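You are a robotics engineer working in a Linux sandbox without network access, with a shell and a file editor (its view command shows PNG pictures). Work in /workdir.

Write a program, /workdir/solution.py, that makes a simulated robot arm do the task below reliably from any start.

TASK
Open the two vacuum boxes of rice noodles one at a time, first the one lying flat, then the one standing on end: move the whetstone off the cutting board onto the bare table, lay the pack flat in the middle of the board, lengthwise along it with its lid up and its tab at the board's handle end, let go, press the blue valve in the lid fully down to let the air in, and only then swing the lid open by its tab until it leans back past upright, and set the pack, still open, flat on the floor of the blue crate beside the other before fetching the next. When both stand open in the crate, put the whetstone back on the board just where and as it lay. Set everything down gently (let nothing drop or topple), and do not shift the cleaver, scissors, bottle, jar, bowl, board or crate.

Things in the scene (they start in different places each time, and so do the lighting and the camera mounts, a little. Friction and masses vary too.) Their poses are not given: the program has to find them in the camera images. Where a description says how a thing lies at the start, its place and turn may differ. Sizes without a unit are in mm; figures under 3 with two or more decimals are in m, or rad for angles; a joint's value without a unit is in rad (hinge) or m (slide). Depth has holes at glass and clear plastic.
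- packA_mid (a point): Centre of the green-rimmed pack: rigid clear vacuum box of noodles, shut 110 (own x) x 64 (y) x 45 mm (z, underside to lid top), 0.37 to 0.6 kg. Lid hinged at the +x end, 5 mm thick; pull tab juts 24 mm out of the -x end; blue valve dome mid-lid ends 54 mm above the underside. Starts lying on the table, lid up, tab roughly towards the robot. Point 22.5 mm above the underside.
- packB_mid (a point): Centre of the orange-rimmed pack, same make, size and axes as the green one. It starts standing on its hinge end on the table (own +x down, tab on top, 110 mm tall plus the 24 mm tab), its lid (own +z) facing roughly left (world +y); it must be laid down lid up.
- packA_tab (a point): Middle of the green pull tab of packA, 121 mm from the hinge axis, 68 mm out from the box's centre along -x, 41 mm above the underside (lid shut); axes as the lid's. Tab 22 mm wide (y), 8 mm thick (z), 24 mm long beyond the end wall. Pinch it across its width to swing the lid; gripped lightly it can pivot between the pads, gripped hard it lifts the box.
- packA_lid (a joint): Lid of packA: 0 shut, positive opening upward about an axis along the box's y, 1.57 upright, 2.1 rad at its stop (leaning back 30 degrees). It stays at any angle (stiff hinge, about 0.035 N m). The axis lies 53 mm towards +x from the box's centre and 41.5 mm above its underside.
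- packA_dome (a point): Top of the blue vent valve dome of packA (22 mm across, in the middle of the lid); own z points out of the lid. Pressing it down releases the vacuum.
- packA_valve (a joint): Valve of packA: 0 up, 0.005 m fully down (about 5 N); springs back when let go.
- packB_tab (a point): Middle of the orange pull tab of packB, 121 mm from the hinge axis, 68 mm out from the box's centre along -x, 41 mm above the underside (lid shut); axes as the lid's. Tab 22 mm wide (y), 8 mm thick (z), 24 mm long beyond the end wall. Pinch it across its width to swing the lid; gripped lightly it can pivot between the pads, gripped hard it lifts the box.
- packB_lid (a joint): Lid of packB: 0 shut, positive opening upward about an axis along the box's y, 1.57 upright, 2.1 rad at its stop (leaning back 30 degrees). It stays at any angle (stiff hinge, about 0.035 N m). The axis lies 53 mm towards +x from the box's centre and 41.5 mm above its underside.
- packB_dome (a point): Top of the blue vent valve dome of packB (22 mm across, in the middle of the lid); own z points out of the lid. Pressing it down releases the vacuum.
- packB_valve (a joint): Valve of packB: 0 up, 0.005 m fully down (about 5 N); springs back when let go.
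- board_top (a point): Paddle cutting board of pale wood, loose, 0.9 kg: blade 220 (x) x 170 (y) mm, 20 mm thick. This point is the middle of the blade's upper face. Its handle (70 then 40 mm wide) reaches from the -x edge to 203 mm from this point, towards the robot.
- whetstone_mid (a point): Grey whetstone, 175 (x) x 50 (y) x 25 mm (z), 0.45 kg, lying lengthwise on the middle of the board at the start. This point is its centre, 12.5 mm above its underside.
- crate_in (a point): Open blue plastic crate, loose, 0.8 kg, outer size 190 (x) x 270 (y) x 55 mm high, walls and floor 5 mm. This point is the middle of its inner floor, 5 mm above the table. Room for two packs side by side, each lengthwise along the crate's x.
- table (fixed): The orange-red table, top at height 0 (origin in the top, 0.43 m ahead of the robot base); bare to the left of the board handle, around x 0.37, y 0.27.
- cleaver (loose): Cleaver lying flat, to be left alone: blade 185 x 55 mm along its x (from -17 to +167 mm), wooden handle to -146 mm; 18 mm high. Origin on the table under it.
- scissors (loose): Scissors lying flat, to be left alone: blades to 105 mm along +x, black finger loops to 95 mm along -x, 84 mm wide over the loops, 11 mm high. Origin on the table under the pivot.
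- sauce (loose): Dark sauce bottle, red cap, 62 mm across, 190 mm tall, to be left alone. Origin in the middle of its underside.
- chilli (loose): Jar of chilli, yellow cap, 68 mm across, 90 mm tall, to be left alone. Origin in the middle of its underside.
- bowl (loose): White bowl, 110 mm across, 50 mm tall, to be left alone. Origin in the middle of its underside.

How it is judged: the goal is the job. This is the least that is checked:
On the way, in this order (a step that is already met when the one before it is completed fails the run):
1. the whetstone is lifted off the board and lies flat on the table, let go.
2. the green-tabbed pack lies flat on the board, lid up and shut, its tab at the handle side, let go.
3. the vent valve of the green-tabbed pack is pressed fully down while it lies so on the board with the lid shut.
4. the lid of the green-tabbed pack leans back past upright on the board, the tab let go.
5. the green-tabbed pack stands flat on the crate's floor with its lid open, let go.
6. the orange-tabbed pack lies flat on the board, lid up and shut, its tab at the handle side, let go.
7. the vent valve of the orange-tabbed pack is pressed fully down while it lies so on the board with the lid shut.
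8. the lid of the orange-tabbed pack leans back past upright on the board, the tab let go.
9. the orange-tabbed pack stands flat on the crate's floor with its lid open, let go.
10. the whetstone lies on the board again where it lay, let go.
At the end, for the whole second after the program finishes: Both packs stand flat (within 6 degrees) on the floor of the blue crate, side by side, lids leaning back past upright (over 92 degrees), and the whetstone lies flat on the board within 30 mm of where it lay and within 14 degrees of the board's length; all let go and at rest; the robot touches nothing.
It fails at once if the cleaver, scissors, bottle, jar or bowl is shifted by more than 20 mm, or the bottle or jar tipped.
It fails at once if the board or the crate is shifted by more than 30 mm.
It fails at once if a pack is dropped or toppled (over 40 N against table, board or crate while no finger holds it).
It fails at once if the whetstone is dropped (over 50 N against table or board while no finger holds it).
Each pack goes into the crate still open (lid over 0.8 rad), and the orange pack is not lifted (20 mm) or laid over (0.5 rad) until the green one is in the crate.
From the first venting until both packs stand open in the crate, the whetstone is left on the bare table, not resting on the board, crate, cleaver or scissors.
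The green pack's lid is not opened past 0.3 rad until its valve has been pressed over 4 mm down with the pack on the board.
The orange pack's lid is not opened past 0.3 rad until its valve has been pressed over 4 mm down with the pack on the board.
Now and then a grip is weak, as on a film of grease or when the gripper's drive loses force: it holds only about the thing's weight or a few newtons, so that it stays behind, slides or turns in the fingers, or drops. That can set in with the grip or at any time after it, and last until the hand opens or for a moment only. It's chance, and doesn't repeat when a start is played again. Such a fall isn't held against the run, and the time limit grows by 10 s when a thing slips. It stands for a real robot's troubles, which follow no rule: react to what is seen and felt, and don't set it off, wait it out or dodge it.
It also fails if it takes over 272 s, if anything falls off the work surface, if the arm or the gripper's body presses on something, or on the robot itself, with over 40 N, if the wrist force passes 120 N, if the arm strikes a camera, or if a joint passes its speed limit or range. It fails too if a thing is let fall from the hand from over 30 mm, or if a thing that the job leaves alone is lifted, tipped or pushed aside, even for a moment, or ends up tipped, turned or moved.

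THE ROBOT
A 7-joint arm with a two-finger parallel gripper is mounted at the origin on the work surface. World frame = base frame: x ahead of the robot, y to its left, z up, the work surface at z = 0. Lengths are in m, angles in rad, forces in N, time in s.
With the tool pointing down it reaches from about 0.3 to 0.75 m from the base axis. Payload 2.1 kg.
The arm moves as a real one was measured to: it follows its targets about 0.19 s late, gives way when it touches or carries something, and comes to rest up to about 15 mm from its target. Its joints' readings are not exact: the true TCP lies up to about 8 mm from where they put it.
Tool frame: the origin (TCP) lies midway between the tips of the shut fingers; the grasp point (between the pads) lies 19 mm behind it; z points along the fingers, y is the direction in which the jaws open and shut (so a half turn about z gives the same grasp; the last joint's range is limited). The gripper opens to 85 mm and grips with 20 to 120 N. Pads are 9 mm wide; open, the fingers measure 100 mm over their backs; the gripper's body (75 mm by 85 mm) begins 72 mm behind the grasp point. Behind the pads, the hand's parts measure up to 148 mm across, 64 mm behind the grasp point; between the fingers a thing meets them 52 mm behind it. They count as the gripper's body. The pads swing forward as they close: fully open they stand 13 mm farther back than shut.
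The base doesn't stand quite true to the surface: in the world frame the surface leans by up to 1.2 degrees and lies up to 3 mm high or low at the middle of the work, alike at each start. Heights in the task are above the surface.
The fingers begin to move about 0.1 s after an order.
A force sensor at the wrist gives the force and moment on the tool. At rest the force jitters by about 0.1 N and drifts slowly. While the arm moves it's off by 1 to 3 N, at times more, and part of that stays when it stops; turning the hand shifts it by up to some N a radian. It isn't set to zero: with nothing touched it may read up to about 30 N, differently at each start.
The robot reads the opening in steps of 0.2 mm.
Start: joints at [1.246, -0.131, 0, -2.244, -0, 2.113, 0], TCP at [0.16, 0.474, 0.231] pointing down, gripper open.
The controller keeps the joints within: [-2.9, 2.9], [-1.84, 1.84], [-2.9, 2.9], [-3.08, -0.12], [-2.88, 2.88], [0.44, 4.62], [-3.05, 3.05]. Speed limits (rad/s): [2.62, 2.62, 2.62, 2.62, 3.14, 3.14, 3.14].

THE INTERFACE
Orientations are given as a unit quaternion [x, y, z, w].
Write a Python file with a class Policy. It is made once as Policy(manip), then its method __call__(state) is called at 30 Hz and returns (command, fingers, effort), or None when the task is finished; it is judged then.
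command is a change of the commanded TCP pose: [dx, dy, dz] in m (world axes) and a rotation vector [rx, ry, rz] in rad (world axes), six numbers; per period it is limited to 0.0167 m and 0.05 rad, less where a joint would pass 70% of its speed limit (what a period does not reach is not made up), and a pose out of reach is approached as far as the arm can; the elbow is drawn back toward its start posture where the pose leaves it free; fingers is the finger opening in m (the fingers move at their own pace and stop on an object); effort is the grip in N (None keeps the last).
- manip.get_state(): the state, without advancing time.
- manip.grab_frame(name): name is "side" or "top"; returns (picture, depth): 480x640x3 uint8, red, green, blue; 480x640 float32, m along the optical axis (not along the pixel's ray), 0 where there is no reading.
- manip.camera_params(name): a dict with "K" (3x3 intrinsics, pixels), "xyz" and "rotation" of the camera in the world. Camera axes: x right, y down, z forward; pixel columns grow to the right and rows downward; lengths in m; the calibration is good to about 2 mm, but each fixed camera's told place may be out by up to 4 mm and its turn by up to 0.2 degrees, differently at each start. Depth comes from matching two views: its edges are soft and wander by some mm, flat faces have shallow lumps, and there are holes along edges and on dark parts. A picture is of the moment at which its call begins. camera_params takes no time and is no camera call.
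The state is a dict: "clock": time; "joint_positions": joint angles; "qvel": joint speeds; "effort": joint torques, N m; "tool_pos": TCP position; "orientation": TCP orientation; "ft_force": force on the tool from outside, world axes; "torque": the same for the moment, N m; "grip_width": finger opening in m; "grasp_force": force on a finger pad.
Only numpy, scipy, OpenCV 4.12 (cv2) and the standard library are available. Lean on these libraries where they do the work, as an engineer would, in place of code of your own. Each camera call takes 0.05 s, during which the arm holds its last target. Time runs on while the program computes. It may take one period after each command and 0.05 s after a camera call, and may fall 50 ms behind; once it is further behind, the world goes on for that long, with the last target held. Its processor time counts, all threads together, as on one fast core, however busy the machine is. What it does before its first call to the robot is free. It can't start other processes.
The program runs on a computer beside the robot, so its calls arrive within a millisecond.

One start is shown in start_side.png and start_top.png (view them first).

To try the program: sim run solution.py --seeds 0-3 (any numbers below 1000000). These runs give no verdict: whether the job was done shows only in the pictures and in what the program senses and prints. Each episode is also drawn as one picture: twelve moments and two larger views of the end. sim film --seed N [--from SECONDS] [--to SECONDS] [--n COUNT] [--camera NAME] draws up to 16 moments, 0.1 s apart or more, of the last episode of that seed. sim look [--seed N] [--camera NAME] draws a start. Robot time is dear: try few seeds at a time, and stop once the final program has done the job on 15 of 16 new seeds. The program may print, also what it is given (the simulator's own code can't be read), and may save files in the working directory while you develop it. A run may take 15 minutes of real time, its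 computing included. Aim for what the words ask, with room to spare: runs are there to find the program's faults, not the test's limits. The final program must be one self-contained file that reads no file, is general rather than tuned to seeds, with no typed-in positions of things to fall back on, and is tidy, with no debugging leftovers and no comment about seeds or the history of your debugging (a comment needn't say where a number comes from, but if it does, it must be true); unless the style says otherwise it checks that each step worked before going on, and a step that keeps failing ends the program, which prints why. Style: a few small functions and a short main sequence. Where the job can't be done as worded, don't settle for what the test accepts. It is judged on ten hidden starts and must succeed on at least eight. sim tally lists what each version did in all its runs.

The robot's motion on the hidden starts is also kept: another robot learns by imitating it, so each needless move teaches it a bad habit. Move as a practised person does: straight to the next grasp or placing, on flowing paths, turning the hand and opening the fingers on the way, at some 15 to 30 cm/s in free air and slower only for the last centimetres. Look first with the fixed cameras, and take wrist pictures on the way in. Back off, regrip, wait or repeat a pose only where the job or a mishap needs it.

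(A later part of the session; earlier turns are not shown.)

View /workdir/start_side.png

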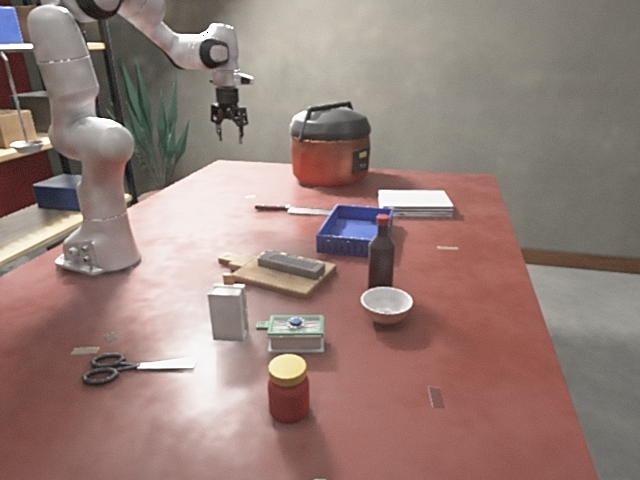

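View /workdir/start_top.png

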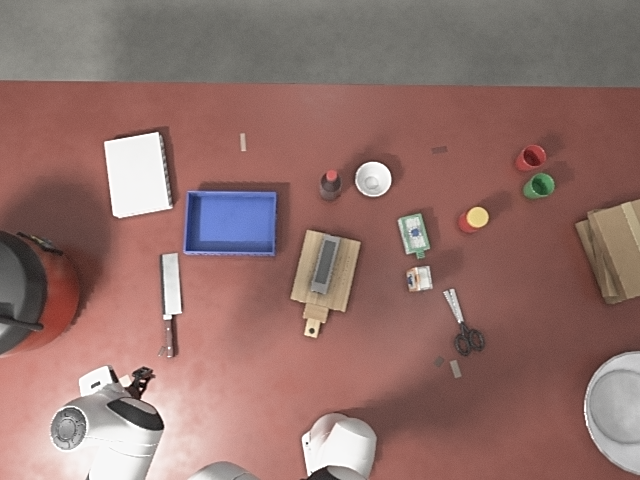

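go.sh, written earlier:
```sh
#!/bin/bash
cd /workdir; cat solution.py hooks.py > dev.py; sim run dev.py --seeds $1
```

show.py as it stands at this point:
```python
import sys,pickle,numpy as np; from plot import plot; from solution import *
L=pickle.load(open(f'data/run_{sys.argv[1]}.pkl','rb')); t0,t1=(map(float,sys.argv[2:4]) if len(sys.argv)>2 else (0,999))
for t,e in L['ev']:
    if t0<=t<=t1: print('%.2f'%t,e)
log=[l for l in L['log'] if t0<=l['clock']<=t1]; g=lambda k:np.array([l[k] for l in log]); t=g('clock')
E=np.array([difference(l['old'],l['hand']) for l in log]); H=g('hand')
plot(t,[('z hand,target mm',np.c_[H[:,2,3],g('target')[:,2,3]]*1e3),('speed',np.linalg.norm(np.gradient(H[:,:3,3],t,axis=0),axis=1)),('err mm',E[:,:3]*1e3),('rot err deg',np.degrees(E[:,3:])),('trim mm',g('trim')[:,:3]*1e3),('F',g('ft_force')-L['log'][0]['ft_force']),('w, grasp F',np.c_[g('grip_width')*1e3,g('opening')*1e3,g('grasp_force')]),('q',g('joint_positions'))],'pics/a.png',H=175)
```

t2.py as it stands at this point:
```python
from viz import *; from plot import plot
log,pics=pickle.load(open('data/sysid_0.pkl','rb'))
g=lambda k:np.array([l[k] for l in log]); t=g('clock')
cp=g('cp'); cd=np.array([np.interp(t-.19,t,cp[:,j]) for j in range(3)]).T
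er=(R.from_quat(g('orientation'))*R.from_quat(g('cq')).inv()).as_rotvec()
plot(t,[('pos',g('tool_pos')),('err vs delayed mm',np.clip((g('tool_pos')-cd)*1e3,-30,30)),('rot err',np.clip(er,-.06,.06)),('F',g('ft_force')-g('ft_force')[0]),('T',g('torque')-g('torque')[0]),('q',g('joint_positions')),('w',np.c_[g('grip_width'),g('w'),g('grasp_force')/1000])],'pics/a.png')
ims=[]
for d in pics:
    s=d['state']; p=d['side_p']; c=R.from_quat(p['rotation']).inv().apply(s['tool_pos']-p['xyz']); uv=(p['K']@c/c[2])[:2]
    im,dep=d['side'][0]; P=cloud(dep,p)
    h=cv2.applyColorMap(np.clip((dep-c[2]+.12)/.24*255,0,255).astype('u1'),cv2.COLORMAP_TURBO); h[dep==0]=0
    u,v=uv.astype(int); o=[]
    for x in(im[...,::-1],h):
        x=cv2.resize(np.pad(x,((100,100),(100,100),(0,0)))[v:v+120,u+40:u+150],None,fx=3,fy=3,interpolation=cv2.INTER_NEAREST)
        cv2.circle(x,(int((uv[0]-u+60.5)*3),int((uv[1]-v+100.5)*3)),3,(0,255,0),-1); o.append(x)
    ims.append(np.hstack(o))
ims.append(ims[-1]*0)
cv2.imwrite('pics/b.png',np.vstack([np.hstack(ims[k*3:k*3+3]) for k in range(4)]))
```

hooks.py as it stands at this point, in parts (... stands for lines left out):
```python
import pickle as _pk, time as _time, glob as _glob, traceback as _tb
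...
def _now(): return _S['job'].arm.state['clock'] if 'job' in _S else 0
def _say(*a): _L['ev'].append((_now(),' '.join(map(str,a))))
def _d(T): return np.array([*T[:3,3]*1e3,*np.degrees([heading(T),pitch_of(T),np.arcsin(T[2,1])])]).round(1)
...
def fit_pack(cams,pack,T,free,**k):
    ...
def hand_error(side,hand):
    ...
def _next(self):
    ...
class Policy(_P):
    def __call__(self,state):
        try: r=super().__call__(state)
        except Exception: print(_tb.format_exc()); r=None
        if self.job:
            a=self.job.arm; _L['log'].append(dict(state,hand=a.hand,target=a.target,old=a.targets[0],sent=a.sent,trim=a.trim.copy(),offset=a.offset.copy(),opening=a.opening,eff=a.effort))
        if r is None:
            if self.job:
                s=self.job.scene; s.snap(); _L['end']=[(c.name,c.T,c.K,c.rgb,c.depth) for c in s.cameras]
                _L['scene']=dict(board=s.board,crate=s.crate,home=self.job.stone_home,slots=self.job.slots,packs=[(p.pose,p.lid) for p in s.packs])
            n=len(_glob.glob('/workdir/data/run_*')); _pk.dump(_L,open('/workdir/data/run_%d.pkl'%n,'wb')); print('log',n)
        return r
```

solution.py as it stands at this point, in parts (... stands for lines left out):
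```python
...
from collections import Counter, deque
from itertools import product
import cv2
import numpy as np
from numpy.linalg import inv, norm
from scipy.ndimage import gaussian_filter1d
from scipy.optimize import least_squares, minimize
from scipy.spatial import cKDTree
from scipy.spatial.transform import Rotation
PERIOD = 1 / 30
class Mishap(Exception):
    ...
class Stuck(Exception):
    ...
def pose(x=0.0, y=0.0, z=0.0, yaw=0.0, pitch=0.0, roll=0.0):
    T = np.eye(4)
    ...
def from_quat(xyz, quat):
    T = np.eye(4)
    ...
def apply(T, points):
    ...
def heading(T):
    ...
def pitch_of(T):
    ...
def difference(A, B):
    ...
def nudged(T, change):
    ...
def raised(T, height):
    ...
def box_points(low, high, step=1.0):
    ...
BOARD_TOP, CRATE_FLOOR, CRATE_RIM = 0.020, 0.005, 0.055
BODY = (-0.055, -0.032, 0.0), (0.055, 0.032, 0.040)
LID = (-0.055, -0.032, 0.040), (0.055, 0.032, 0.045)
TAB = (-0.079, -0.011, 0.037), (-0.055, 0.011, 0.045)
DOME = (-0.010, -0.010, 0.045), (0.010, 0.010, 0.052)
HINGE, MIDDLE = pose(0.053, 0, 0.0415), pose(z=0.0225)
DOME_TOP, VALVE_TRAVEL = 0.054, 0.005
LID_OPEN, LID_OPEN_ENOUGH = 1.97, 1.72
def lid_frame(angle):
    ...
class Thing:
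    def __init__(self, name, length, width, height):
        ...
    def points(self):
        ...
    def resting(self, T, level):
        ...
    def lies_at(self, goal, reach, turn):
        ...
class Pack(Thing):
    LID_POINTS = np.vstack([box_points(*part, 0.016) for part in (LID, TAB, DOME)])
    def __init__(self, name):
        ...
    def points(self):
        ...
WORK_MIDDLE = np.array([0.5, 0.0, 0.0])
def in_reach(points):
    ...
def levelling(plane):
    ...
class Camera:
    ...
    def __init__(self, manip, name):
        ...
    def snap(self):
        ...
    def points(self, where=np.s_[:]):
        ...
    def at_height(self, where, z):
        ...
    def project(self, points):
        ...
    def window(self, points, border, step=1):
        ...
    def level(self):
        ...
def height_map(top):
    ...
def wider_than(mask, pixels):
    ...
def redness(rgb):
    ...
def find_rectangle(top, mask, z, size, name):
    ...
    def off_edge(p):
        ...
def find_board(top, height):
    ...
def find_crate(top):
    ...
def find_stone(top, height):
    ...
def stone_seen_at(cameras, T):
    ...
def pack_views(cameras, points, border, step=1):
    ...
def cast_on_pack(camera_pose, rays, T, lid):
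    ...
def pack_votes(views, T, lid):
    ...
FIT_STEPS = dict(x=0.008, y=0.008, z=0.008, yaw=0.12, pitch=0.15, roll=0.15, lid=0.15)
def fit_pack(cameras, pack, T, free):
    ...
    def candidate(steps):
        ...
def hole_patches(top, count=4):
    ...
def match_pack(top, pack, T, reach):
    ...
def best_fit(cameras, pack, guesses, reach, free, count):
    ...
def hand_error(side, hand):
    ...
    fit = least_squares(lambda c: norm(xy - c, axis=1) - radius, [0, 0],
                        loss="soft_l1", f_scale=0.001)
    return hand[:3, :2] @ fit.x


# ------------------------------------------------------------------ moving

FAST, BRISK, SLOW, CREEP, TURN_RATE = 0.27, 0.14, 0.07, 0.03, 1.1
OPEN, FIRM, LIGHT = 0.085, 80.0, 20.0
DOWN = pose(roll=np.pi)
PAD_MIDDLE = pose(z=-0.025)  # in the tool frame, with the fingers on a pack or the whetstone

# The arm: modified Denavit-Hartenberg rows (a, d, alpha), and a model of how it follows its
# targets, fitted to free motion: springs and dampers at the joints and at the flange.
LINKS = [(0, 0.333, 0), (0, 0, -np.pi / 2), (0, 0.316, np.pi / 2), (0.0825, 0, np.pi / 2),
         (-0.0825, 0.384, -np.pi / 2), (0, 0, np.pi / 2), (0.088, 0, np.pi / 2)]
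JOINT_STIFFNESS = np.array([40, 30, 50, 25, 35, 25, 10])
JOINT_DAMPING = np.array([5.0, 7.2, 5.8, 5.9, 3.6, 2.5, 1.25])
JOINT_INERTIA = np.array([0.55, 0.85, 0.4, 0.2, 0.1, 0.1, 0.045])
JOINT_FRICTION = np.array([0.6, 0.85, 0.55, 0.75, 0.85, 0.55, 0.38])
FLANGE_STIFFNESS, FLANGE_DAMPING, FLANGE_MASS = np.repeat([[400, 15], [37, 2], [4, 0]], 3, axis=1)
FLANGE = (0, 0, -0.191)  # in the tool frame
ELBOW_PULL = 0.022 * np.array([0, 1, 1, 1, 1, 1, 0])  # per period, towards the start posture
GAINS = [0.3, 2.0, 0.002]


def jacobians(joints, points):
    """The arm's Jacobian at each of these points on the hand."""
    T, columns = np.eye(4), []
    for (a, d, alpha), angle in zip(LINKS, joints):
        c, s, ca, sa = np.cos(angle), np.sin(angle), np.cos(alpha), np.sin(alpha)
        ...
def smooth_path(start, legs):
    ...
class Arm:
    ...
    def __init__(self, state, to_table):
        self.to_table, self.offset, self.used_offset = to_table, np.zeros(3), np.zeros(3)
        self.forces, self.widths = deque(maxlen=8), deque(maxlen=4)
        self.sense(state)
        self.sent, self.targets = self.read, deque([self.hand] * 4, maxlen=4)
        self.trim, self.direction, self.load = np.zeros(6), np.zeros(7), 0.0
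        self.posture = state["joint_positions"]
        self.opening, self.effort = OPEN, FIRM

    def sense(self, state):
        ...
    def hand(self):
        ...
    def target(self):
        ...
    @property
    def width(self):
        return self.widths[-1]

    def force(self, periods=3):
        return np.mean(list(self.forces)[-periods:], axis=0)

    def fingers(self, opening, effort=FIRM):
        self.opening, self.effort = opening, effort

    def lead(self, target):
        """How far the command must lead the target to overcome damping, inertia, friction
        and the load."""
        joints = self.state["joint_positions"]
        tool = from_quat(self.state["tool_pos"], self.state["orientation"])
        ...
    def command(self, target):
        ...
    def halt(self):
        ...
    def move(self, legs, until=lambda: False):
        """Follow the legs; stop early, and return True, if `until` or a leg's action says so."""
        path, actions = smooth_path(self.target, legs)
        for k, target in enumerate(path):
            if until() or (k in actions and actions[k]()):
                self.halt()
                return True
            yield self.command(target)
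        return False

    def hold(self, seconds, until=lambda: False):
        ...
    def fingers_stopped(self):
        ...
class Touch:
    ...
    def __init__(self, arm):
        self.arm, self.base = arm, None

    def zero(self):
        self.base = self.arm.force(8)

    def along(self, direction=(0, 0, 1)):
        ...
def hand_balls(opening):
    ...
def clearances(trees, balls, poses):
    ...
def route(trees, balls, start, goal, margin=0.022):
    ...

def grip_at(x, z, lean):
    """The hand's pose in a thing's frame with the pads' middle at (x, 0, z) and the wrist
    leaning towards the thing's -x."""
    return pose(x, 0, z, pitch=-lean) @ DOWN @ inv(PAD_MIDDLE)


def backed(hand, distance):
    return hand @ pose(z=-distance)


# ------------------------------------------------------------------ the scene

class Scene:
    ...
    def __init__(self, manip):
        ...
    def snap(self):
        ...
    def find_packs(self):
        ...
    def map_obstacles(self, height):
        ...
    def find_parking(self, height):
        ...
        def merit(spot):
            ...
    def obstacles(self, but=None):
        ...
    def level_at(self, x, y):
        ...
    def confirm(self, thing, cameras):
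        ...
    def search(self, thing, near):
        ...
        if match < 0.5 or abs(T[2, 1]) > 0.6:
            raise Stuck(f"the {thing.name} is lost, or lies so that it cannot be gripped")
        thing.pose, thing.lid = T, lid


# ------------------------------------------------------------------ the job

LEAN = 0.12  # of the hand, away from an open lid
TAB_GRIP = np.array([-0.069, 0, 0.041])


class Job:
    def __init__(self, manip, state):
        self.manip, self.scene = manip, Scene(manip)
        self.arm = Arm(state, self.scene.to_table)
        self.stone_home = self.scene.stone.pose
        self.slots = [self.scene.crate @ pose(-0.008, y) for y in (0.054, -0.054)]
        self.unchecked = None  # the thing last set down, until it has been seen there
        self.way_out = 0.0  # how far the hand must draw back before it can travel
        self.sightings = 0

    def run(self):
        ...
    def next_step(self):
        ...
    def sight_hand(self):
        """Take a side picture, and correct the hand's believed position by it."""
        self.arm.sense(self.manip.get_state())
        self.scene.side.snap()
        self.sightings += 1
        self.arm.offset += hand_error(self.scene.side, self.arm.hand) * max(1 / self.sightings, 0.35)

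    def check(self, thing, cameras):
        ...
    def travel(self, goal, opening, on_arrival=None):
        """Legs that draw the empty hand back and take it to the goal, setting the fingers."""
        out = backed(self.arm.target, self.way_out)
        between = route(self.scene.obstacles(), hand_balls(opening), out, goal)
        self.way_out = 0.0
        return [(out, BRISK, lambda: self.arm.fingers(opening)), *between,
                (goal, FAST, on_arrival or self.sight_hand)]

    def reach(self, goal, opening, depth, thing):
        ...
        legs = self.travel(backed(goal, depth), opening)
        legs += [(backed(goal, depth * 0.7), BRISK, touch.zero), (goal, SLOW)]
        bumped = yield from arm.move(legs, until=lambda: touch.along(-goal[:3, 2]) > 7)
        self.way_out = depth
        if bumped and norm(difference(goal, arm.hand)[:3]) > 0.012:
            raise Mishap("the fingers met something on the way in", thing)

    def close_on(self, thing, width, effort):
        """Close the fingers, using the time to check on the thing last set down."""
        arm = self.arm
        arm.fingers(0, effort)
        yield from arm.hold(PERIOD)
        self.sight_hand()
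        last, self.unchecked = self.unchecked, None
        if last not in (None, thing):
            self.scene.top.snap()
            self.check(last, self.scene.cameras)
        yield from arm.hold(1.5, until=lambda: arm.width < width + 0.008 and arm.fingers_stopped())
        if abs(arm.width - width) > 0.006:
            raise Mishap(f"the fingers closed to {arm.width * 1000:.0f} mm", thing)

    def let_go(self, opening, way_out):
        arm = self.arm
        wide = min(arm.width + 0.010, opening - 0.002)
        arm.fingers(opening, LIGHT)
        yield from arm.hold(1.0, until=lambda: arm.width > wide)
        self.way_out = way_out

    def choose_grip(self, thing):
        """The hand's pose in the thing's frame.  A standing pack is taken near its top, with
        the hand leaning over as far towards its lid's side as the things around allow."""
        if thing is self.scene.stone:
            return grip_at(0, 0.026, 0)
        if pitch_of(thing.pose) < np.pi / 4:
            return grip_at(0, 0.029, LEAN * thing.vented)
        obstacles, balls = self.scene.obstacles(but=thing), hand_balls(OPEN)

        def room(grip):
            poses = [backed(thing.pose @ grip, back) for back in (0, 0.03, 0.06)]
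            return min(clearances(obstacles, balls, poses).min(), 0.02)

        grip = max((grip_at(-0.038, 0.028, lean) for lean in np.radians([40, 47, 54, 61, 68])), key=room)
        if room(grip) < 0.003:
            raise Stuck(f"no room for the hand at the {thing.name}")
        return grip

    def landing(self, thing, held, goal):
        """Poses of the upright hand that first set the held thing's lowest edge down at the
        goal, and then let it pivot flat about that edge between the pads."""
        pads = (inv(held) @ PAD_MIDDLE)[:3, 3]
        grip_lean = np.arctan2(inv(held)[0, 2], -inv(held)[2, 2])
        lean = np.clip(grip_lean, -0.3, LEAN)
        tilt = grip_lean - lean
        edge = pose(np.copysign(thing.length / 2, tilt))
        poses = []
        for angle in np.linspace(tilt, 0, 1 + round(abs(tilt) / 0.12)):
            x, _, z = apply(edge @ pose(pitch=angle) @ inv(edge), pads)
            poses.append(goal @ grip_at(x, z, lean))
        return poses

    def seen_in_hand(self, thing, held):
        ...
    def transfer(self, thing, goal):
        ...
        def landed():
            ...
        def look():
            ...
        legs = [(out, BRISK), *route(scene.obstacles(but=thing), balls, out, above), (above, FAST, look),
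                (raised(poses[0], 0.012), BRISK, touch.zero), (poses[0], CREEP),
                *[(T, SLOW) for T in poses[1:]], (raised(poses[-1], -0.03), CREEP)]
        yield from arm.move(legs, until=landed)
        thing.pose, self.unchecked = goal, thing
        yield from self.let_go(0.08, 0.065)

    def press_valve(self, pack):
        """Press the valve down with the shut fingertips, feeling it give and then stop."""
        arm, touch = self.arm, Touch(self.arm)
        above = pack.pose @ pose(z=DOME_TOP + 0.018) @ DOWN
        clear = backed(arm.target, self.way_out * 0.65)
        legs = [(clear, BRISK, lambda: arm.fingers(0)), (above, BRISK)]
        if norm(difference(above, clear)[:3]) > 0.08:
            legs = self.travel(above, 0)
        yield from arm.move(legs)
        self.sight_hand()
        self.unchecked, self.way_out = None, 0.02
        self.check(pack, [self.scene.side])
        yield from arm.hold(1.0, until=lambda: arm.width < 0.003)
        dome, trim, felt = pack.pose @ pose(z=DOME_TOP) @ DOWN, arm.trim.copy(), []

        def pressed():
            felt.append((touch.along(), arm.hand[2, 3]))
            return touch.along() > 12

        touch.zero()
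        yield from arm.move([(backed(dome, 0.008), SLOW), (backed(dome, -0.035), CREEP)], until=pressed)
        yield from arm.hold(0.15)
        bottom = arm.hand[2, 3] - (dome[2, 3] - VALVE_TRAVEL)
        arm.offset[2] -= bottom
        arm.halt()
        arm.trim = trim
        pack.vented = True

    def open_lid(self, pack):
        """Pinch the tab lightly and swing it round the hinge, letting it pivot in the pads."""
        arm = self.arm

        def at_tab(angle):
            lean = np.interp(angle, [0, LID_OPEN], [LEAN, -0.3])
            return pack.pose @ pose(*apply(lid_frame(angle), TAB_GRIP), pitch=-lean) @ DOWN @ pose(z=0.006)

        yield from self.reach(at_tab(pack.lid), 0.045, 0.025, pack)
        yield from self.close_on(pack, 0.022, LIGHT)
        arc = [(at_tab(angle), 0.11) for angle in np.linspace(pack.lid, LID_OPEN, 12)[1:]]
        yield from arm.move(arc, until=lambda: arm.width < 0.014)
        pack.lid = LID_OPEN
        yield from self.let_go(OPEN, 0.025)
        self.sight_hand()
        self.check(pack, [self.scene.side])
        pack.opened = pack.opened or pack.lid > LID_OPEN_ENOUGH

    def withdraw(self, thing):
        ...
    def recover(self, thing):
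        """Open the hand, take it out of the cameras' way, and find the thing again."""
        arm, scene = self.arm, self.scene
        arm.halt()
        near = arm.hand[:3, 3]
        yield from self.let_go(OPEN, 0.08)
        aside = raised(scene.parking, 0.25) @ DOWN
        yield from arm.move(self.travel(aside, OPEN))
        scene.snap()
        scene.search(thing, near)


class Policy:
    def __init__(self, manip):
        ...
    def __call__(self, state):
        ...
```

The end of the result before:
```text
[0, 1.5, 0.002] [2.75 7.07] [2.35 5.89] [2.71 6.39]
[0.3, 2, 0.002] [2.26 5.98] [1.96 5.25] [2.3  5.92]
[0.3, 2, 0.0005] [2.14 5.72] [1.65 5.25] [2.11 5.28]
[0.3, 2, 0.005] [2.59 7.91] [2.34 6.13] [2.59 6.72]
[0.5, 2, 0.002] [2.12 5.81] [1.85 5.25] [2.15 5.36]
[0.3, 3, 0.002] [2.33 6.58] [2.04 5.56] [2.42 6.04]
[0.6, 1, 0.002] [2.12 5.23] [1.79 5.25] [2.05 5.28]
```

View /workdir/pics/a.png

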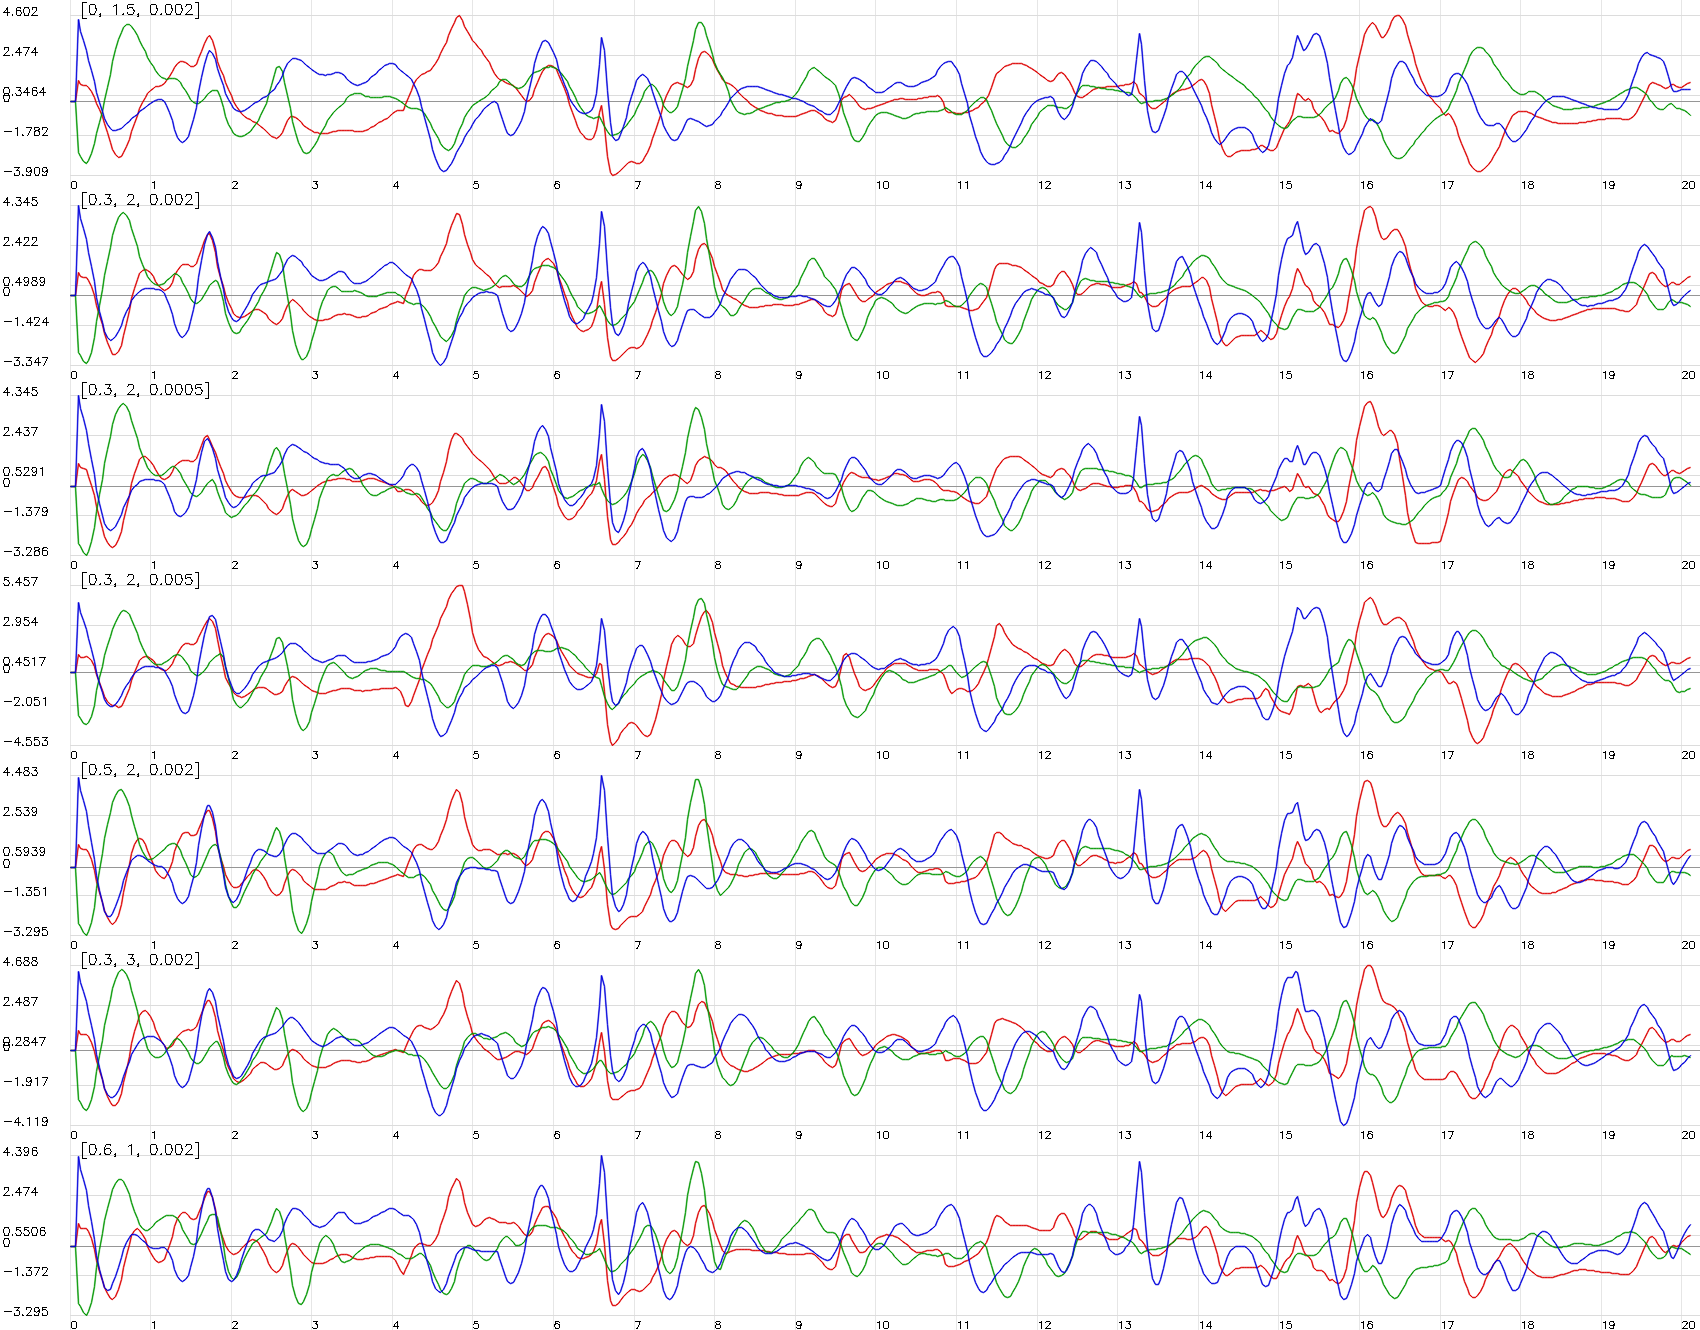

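```bash
cd /workdir; python3 - <<'E'
s=open('solution.py').read()
s=s.replace("GAINS = [0.3, 2.0, 0.002]\n","").replace("GAINS[2]","0.001").replace("GAINS[1]","2.0").replace("GAINS[0]","0.4")
s=s.replace('''        for k, target in enumerate(path):
            if until() or (k in actions and actions[k]()):
                self.halt()
                return True
            yield self.command(target)
        return False
''','''        missed = 0
        for k, target in enumerate(path):
            if until() or (k in actions and actions[k]()):
                self.halt()
                return True
            if missed > 0:  # keep to the timetable after a camera call
                missed -= 1
                self.targets.append(target)
                continue
            clock = self.state["clock"]
            yield self.command(target)
            missed = min(round((self.state["clock"] - clock) / PERIOD - 1.1), 3)
        return False
''')
s=s.replace("        self.arm.sense(self.manip.get_state())\n","").replace("self.manip, self.scene = manip, Scene(manip)","self.scene = Scene(manip)")
open('solution.py','w').write(s)
E
cat solution.py hooks.py > dev.py; cat >> dev.py <<'E'
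def _run(self):
    _S['job']=self; a=self.arm; p=self.scene.packs[0]
    yield from self.reach(p.pose@self.choose_grip(p),OPEN,.06,p); yield from self.close_on(p,.064,80)
    yield from a.hold(.3); a.fingers(0,20); yield from a.hold(.8); w=a.width
    for k in range(1,11):
        a.fingers(w+k*.0002,20); yield from a.hold(.3); print(k,round(a.opening*1e3,2),a.width*1e3,a.state['grasp_force'])
    a.fingers(0,20); yield from a.hold(.5); print(a.width*1e3,a.state['grasp_force'])
    a.fingers(0,80); yield from a.hold(.5); print(a.width*1e3,a.state['grasp_force'])
    a.fingers(.066,20); yield from a.hold(1/30); a.fingers(0,20); yield from a.hold(.6); print(a.width*1e3,a.state['grasp_force'])
    yield from self.let_go(OPEN,.065)
    yield from self.reach(p.pose@pose(*TAB_GRIP)@DOWN@pose(z=.006),.045,.025,p)
    for w in np.arange(.0226,.0205,-.0002):
        a.fingers(w,20); yield from a.hold(.3 if w<.0225 else .6); print(round(a.opening*1e3,2),a.width*1e3,a.state['grasp_force'])
Job.run=_run
E
sim run dev.py --seeds 2; python3 show.py 1 | grep -v fit
```

View /workdir/pics/a.png

```text
seed 2: ran (17.67 s, 0.22 s of it while the program computed)
  peaks (forces smoothed over 0.04 s; joint_speed as a share of its limit): {'wrist_N': 8.9, 'joint_speed': 0.28}
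  printed:
    1 62.41 62.211000000000006 90.428521445765
    2 62.61 62.677 57.230875010263844
    3 62.81 62.91 48.955850126221776
    4 63.01 63.14300000000001 40.840547564439476
    5 63.21 63.376000000000005 32.69291751086712
    6 63.41 63.376000000000005 24.627604144625366
    7 63.61 63.609 16.975645842030644
    8 63.81 63.842 10.015009674243629
    9 64.01 64.07499999999999 2.8852644325525034
    10 64.21 64.308 1.2754758819937706
    63.376000000000005 25.219180583953857
    61.978 90.02794013934817
    63.376000000000005 24.09186288714409
    22.6 22.601 0.0
    22.4 22.368 0.08472239831462502
    22.2 22.134999999999998 0.15048790723085403
    22.0 21.902 0.3176246350631118
    21.8 21.902 2.478153705596924
    21.6 21.669 4.928819909691811
    21.4 21.669 7.378394231200218
    21.2 21.436 9.823214560747147
    21.0 21.203 12.255754172801971
    20.8 21.203 14.675805866718292
    20.6 20.97 17.09301084280014
    log 1
seed 2 drawn, picture: /workdir/pics/film_31_2.png
1 run
3.65   hand [-1.   7.8 -0. ] at [ 0.58  -0.175  0.069]
4.70   hand [-1.9  7.7 -0. ] at [ 0.595 -0.197  0.003]
12.05   hand [-2.5  8.5 -0. ] at [ 0.546 -0.186  0.06 ]
```

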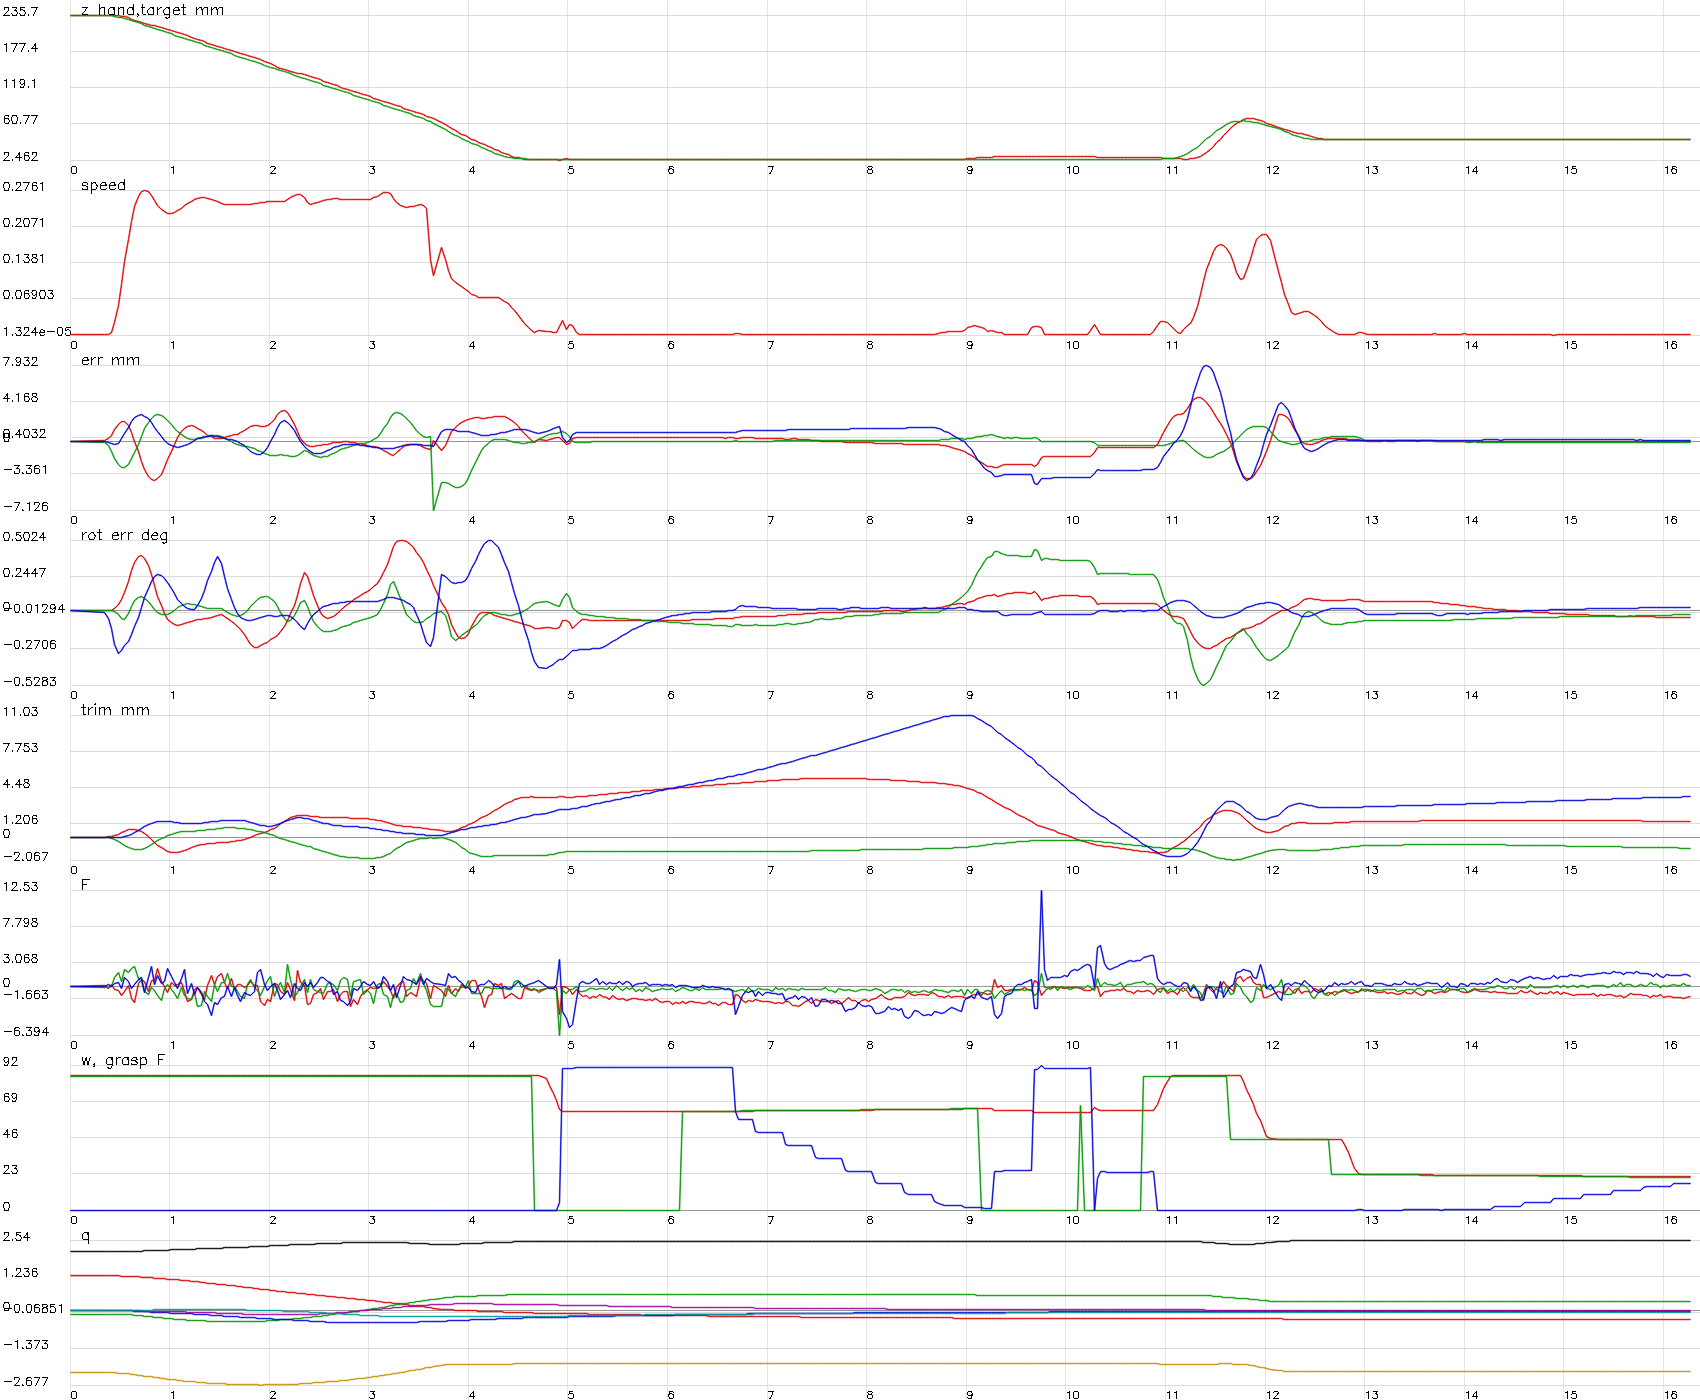

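```bash
cd /workdir; python3 - <<'E'
s=open('solution.py').read()
a=s.index('    def landing(self'); b=s.index('    def press_valve')
s=s[:a]+'''    def turned_in_hand(self, thing, held):
        """The thing's new pose in the hand if the side camera shows that it has moved."""
        self.sight_hand()
        if thing is self.scene.stone:
            return None
        believed = self.arm.hand @ held
        T, _, match = fit_pack([self.scene.side], thing, believed, "x z pitch")
        if match < 0.5:
            pads = self.arm.hand @ PAD_MIDDLE
            guesses = [pads @ pose(pitch=turn) @ inv(pads) @ believed for turn in np.arange(-1.2, 1.3, 0.2)]
            T, _, match = max((fit_pack([self.scene.side], thing, guess, "x z pitch") for guess in guesses),
                              key=lambda fit: fit[2])
        off = difference(T @ MIDDLE, believed @ MIDDLE)
        moved = match > 0.5 and (norm(off[:3]) > 0.01 or norm(off[3:]) > 0.15)
        return inv(self.arm.hand) @ T if moved else None

    def carry(self, thing, held, goal):
        """Take the held thing to the goal and set it down by feel.  Stops short and returns
        the thing's new pose in the hand if it is seen to have turned there."""
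        arm, scene, touch, turned = self.arm, self.scene, Touch(self.arm), []
        poses, resting = landing(thing, held, goal)
        now = arm.target @ held
        over_rim = CRATE_FLOOR in [scene.level_at(*T[:2, 3]) for T in (now, goal)]
        height = (CRATE_RIM if over_rim else BOARD_TOP) + 0.024
        out = raised(arm.target, max(height - apply(now, thing.corners)[:, 2].min(), 0))
        above = raised(poses[0], height - goal[2, 3])
        load = apply(held, thing.points())
        balls = np.vstack([hand_balls(thing.width), np.c_[load, np.zeros(len(load))]])

        def look():
            turned.append(self.turned_in_hand(thing, held))
            return turned[0] is not None

        def landed():
            if arm.width < thing.width - 0.008:
                raise Mishap("it slipped from the fingers", thing)
            if touch.along() > 3:
                arm.fingers(thing.width - 0.0004)  # loose enough to pivot
            low = arm.hand[2, 3] < poses[-1][2, 3] + 0.006
            return touch.along() > (22 if not low else 12 if len(poses) > 1 else 7)

        legs = [(out, BRISK), *route(scene.obstacles(but=thing), balls, out, above), (above, FAST, look),
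                (raised(poses[0], 0.010), BRISK, touch.zero), (poses[0], CREEP),
                *[(T, SLOW) for T in poses[1:]], (raised(poses[-1], -0.03), CREEP)]
        arm.load = WEIGHT
        if not (yield from arm.move(legs, until=landed)):
            raise Stuck(f"nothing is felt under the {thing.name}")
        if turned and turned[0] is not None:
            return turned[0]
        touch.ease_off()
        thing.pose, self.unchecked = resting, thing
        return None

    # -- the steps

    def transfer(self, thing, goal):
        """Pick a thing up and lay it flat at the goal."""
        yield from self.reach(thing.pose @ self.choose_grip(thing), OPEN, 0.06, thing)
        yield from self.close_on(thing, thing.width, 0)
        grip = inv(thing.pose) @ self.arm.hand  # but the fingers centre and square the thing
        held = inv(pose(grip[0, 3], 0, grip[2, 3], pitch=np.arctan2(-grip[2, 0], grip[0, 0])) @ DOWN)
        while held is not None:
            held = yield from self.carry(thing, held, goal)
        yield from self.let_go(0.08, 0.065)

'''+s[b:]
s=s.replace('''def backed(''','''def landing(thing, held, goal):
    """Poses of the upright hand that set the held thing's lowest edge down at the goal and
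    then let it pivot flat about that edge between the pads, and the pose it is left in.
    A thing that hangs too steeply for that is stood on its end."""
    grip = inv(held)
    grip_lean = np.arctan2(grip[0, 2], -grip[2, 2])
    lean = np.clip(grip_lean, -LEAN, LEAN)
    tilt = grip_lean - lean
    edge = pose(np.copysign(thing.length / 2, tilt))
    final, place = (np.pi / 2, goal @ pose(-0.025)) if tilt > 1.15 else (0, goal @ edge)
    poses = []
    for angle in np.linspace(final, tilt, 1 + round(abs(tilt - final) / 0.12))[::-1]:
        x, _, z = (pose(pitch=angle) @ inv(edge) @ grip @ PAD_MIDDLE)[:3, 3]
        poses.append(place @ grip_at(x, z, lean))
    return poses, place @ pose(pitch=final) @ inv(edge)


def backed(''')
s=s.replace('''LEAN = 0.12  # of the hand, away from an open lid
''','''WEIGHT = 4.6  # of a pack or the whetstone, roughly
''').replace('''DOWN = pose(roll=np.pi)
''','''DOWN = pose(roll=np.pi)
LEAN = 0.12  # the most the wrist may lean towards the base: more brings it near a singularity
''')
s=s.replace("FAST, BRISK, SLOW, CREEP, TURN_RATE = 0.27, 0.14, 0.07, 0.03, 1.1\nOPEN, FIRM, LIGHT = 0.085, 80.0, 20.0","FAST, BRISK, SLOW, CREEP, TURN_RATE = 0.27, 0.15, 0.08, 0.025, 1.1\nOPEN, GRIP_FORCE = 0.085, 70.0")
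s=s.replace("self.opening, self.effort = OPEN, FIRM","self.opening = OPEN").replace('''    def fingers(self, opening, effort=FIRM):
        self.opening, self.effort = opening, effort
''','''    def fingers(self, opening):
        """Order an opening.  A light pinch is an opening a little under the thing's width."""
        self.opening = opening
''').replace("self.opening, self.effort\n","self.opening, GRIP_FORCE\n")
s=s.replace("def close_on(self, thing, width, effort)","def close_on(self, thing, width, opening)").replace("arm.fingers(0, effort)","arm.fingers(opening)").replace("arm.fingers(opening, LIGHT)","arm.fingers(opening)\n        arm.load = 0.0").replace("0.022, LIGHT)","0.022, 0.0214)")
s=s.replace('''        self.arm, self.base = arm, None

    def zero(self):
        self.base = self.arm.force(8)
''','''        self.arm, self.base, self.trim = arm, None, arm.trim

    def zero(self):
        self.base, self.trim = self.arm.force(8), self.arm.trim

    def ease_off(self):
        """Stop pressing: drop the feedback that has built up against the contact."""
        self.arm.halt()
        self.arm.trim = self.trim
''')
s=s.replace("grip_at(0, 0.026, 0)","grip_at(0, 0.029, 0)")
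s=s.replace("dome, trim, felt = pack.pose @ pose(z=DOME_TOP) @ DOWN, arm.trim.copy(), []","dome, felt = pack.pose @ pose(z=DOME_TOP) @ DOWN, []").replace('''        arm.halt()
        arm.trim = trim
''','''        touch.ease_off()
''').replace("return touch.along() > 12\n","return touch.along() > 10\n")
open('solution.py','w').write(s)
E
sed -i 's/,eff=a.effort//' hooks.py
cat > zoom.py <<'E'
import sys,pickle; from solution import *
L=pickle.load(open(f'data/run_{sys.argv[1]}.pkl','rb')); t0,t1=map(float,sys.argv[2:4]); ims=[]
def draw(im,Tc,K,T,box,k,o):
    C=box_points(*box); X=apply(inv(Tc),apply(T,C))@K.T; uv=((X[:,:2]/X[:,2:]+.5-o)*k).astype(int)
    for a in range(8):
        for b in range(a):
            if (C[a]!=C[b]).sum()==1: cv2.line(im,tuple(uv[a]),tuple(uv[b]),(0,255,0),1)
for p in L['pics']:
    if t0<=p['t']<=t1:
        for n,Tc,K,rgb,dep in p['cams']:
            X=K@apply(inv(Tc),apply(p['T0'],[0,0,.06])); o=(X[:2]/X[2]).astype(int)-55; sl=np.s_[o[1]:o[1]+110,o[0]:o[0]+110]
            h=cv2.applyColorMap(np.clip((dep[sl]-X[2]+.12)/.3*255,0,255).astype('u1'),cv2.COLORMAP_TURBO); h[dep[sl]==0]=0
            a=cv2.resize(rgb[sl][...,::-1],None,fx=4,fy=4,interpolation=cv2.INTER_CUBIC); b=cv2.resize(h,None,fx=4,fy=4,interpolation=0)
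            draw(b,Tc,K,p['T'],BODY,4,o); [draw(b,Tc,K,p['T']@lid_frame(p['lid']),x,4,o) for x in(LID,TAB)]
            cv2.putText(a,'%.1f %s'%(p['t'],p['free']),(5,20),0,.6,(255,255,255),2); ims.append(np.hstack([a,b]))
ims=ims[:8]; ims+=[ims[0]*0]*(len(ims)%2)
cv2.imwrite('pics/b.png',np.vstack([np.hstack(ims[k:k+2]) for k in range(0,len(ims),2)]))
E
./go.sh 2; python3 show.py 2 | tail -n +11
```

View /workdir/pics/a.png

```text
seed 2: ran (24.82 s, 0.62 s of it while the program computed)
  peaks (forces smoothed over 0.04 s; joint_speed as a share of its limit): {'wrist_N': 13.61, 'joint_speed': 0.5}
  printed:
    open lid (green pack): the green pack is not where it should be
    Stopped: the green pack is lost, or lies so that it cannot be gripped
    log 2
seed 2 drawn, picture: /workdir/pics/film_32_2.png
1 run
0.00 STEP ('transfer', 'whetstone')
2.67   hand [-4.4  8.2 -0. ] at [0.5   0.06  0.091]
3.65   hand [-3.8  7.7 -0. ] at [0.517 0.038 0.023]
5.60   hand [-3.5  6.4 -0. ] at [0.354 0.219 0.059]
6.68 STEP ('transfer', 'green pack')
9.35   hand [-1.7  8.6 -0. ] at [ 0.581 -0.174  0.064]
10.33   hand [-1.2  8.1 -0. ] at [ 0.595 -0.197  0.003]
12.23   hand [-3.5  8.5 -0. ] at [0.516 0.015 0.058]
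12.23   fit green pack ['side'] x z pitch [513.9  15.1  55.3 -12.4  -0.2  -0.1] d [-0.3  0.1  1.   0.  -0.2  0. ] lid 0.00 match 0.62 cpu 0.016
13.48 STEP ('press_valve', 'green pack')
14.45   hand [-4.2  7.5 -0. ] at [0.507 0.035 0.093]
14.45   fit green pack ['side'] x y yaw [507.6  35.6  20.  -12.   -0.    0. ] d [-0.4 -0.5  0.   0.2  0.   0. ] lid 0.00 match 0.75 cpu 0.016
15.80 STEP ('open_lid', 'green pack')
16.57   hand [-2.8  8.2 -4.4] at [0.456 0.048 0.082]
17.18   hand [-4.2  7.5 -4.5] at [0.439 0.051 0.054]
20.40   hand [-1.1  8.8 -5.1] at [0.604 0.015 0.168]
20.40   fit green pack ['side'] x y yaw lid [508.2  35.1  20.  -10.6  -0.    0. ] d [ 0.6 -0.5  0.   1.4  0.   0. ] lid 1.95 match 0.35 cpu 0.020
22.65   hand [-5.   8.  -4.6] at [0.358 0.22  0.248]
22.93   fit green pack ['top', 'side'] x y z yaw pitch roll [545.6  26.5  77.3  -4.4 115.3   1.4] d [-29.6  -0.3   2.3  18.1  25.3   1.4] lid 1.97 match 0.02 cpu 0.084
22.93   fit green pack ['top', 'side'] x y z yaw pitch roll [550.2  23.   82.3   3.8 107.9   2.8] d [-23.2   1.7   7.3   3.8  17.9   2.8] lid 1.97 match 0.05 cpu 0.060
22.93   fit green pack ['top', 'side'] x y z yaw pitch roll [554.   22.5  85.4   6.8 103.5   1. ] d [-21.2  13.   10.4 -15.7  13.5   1. ] lid 1.97 match 0.01 cpu 0.076
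22.93   fit green pack ['top', 'side'] x y z yaw pitch roll [545.2  22.   78.1  -4.8 116.7  -3. ] d [-34.8 -15.2   3.1  40.2  26.7  -3. ] lid 1.97 match -0.04 cpu 0.060
22.93   fit green pack ['top', 'side'] x y z yaw pitch roll [576.   36.7  71.8 -68.8  96.5   4.6] d [-8.2 -5.3 -3.2 -1.3  6.5  4.6] lid 1.97 match -0.16 cpu 0.060
22.93   fit green pack ['top', 'side'] x y z yaw pitch roll lid [553.6  23.   79.4   4.5 105.2   2.2] d [ 3.4  0.  -2.9  0.7 -2.7 -0.6] lid 1.93 match 0.01 cpu 0.043
```

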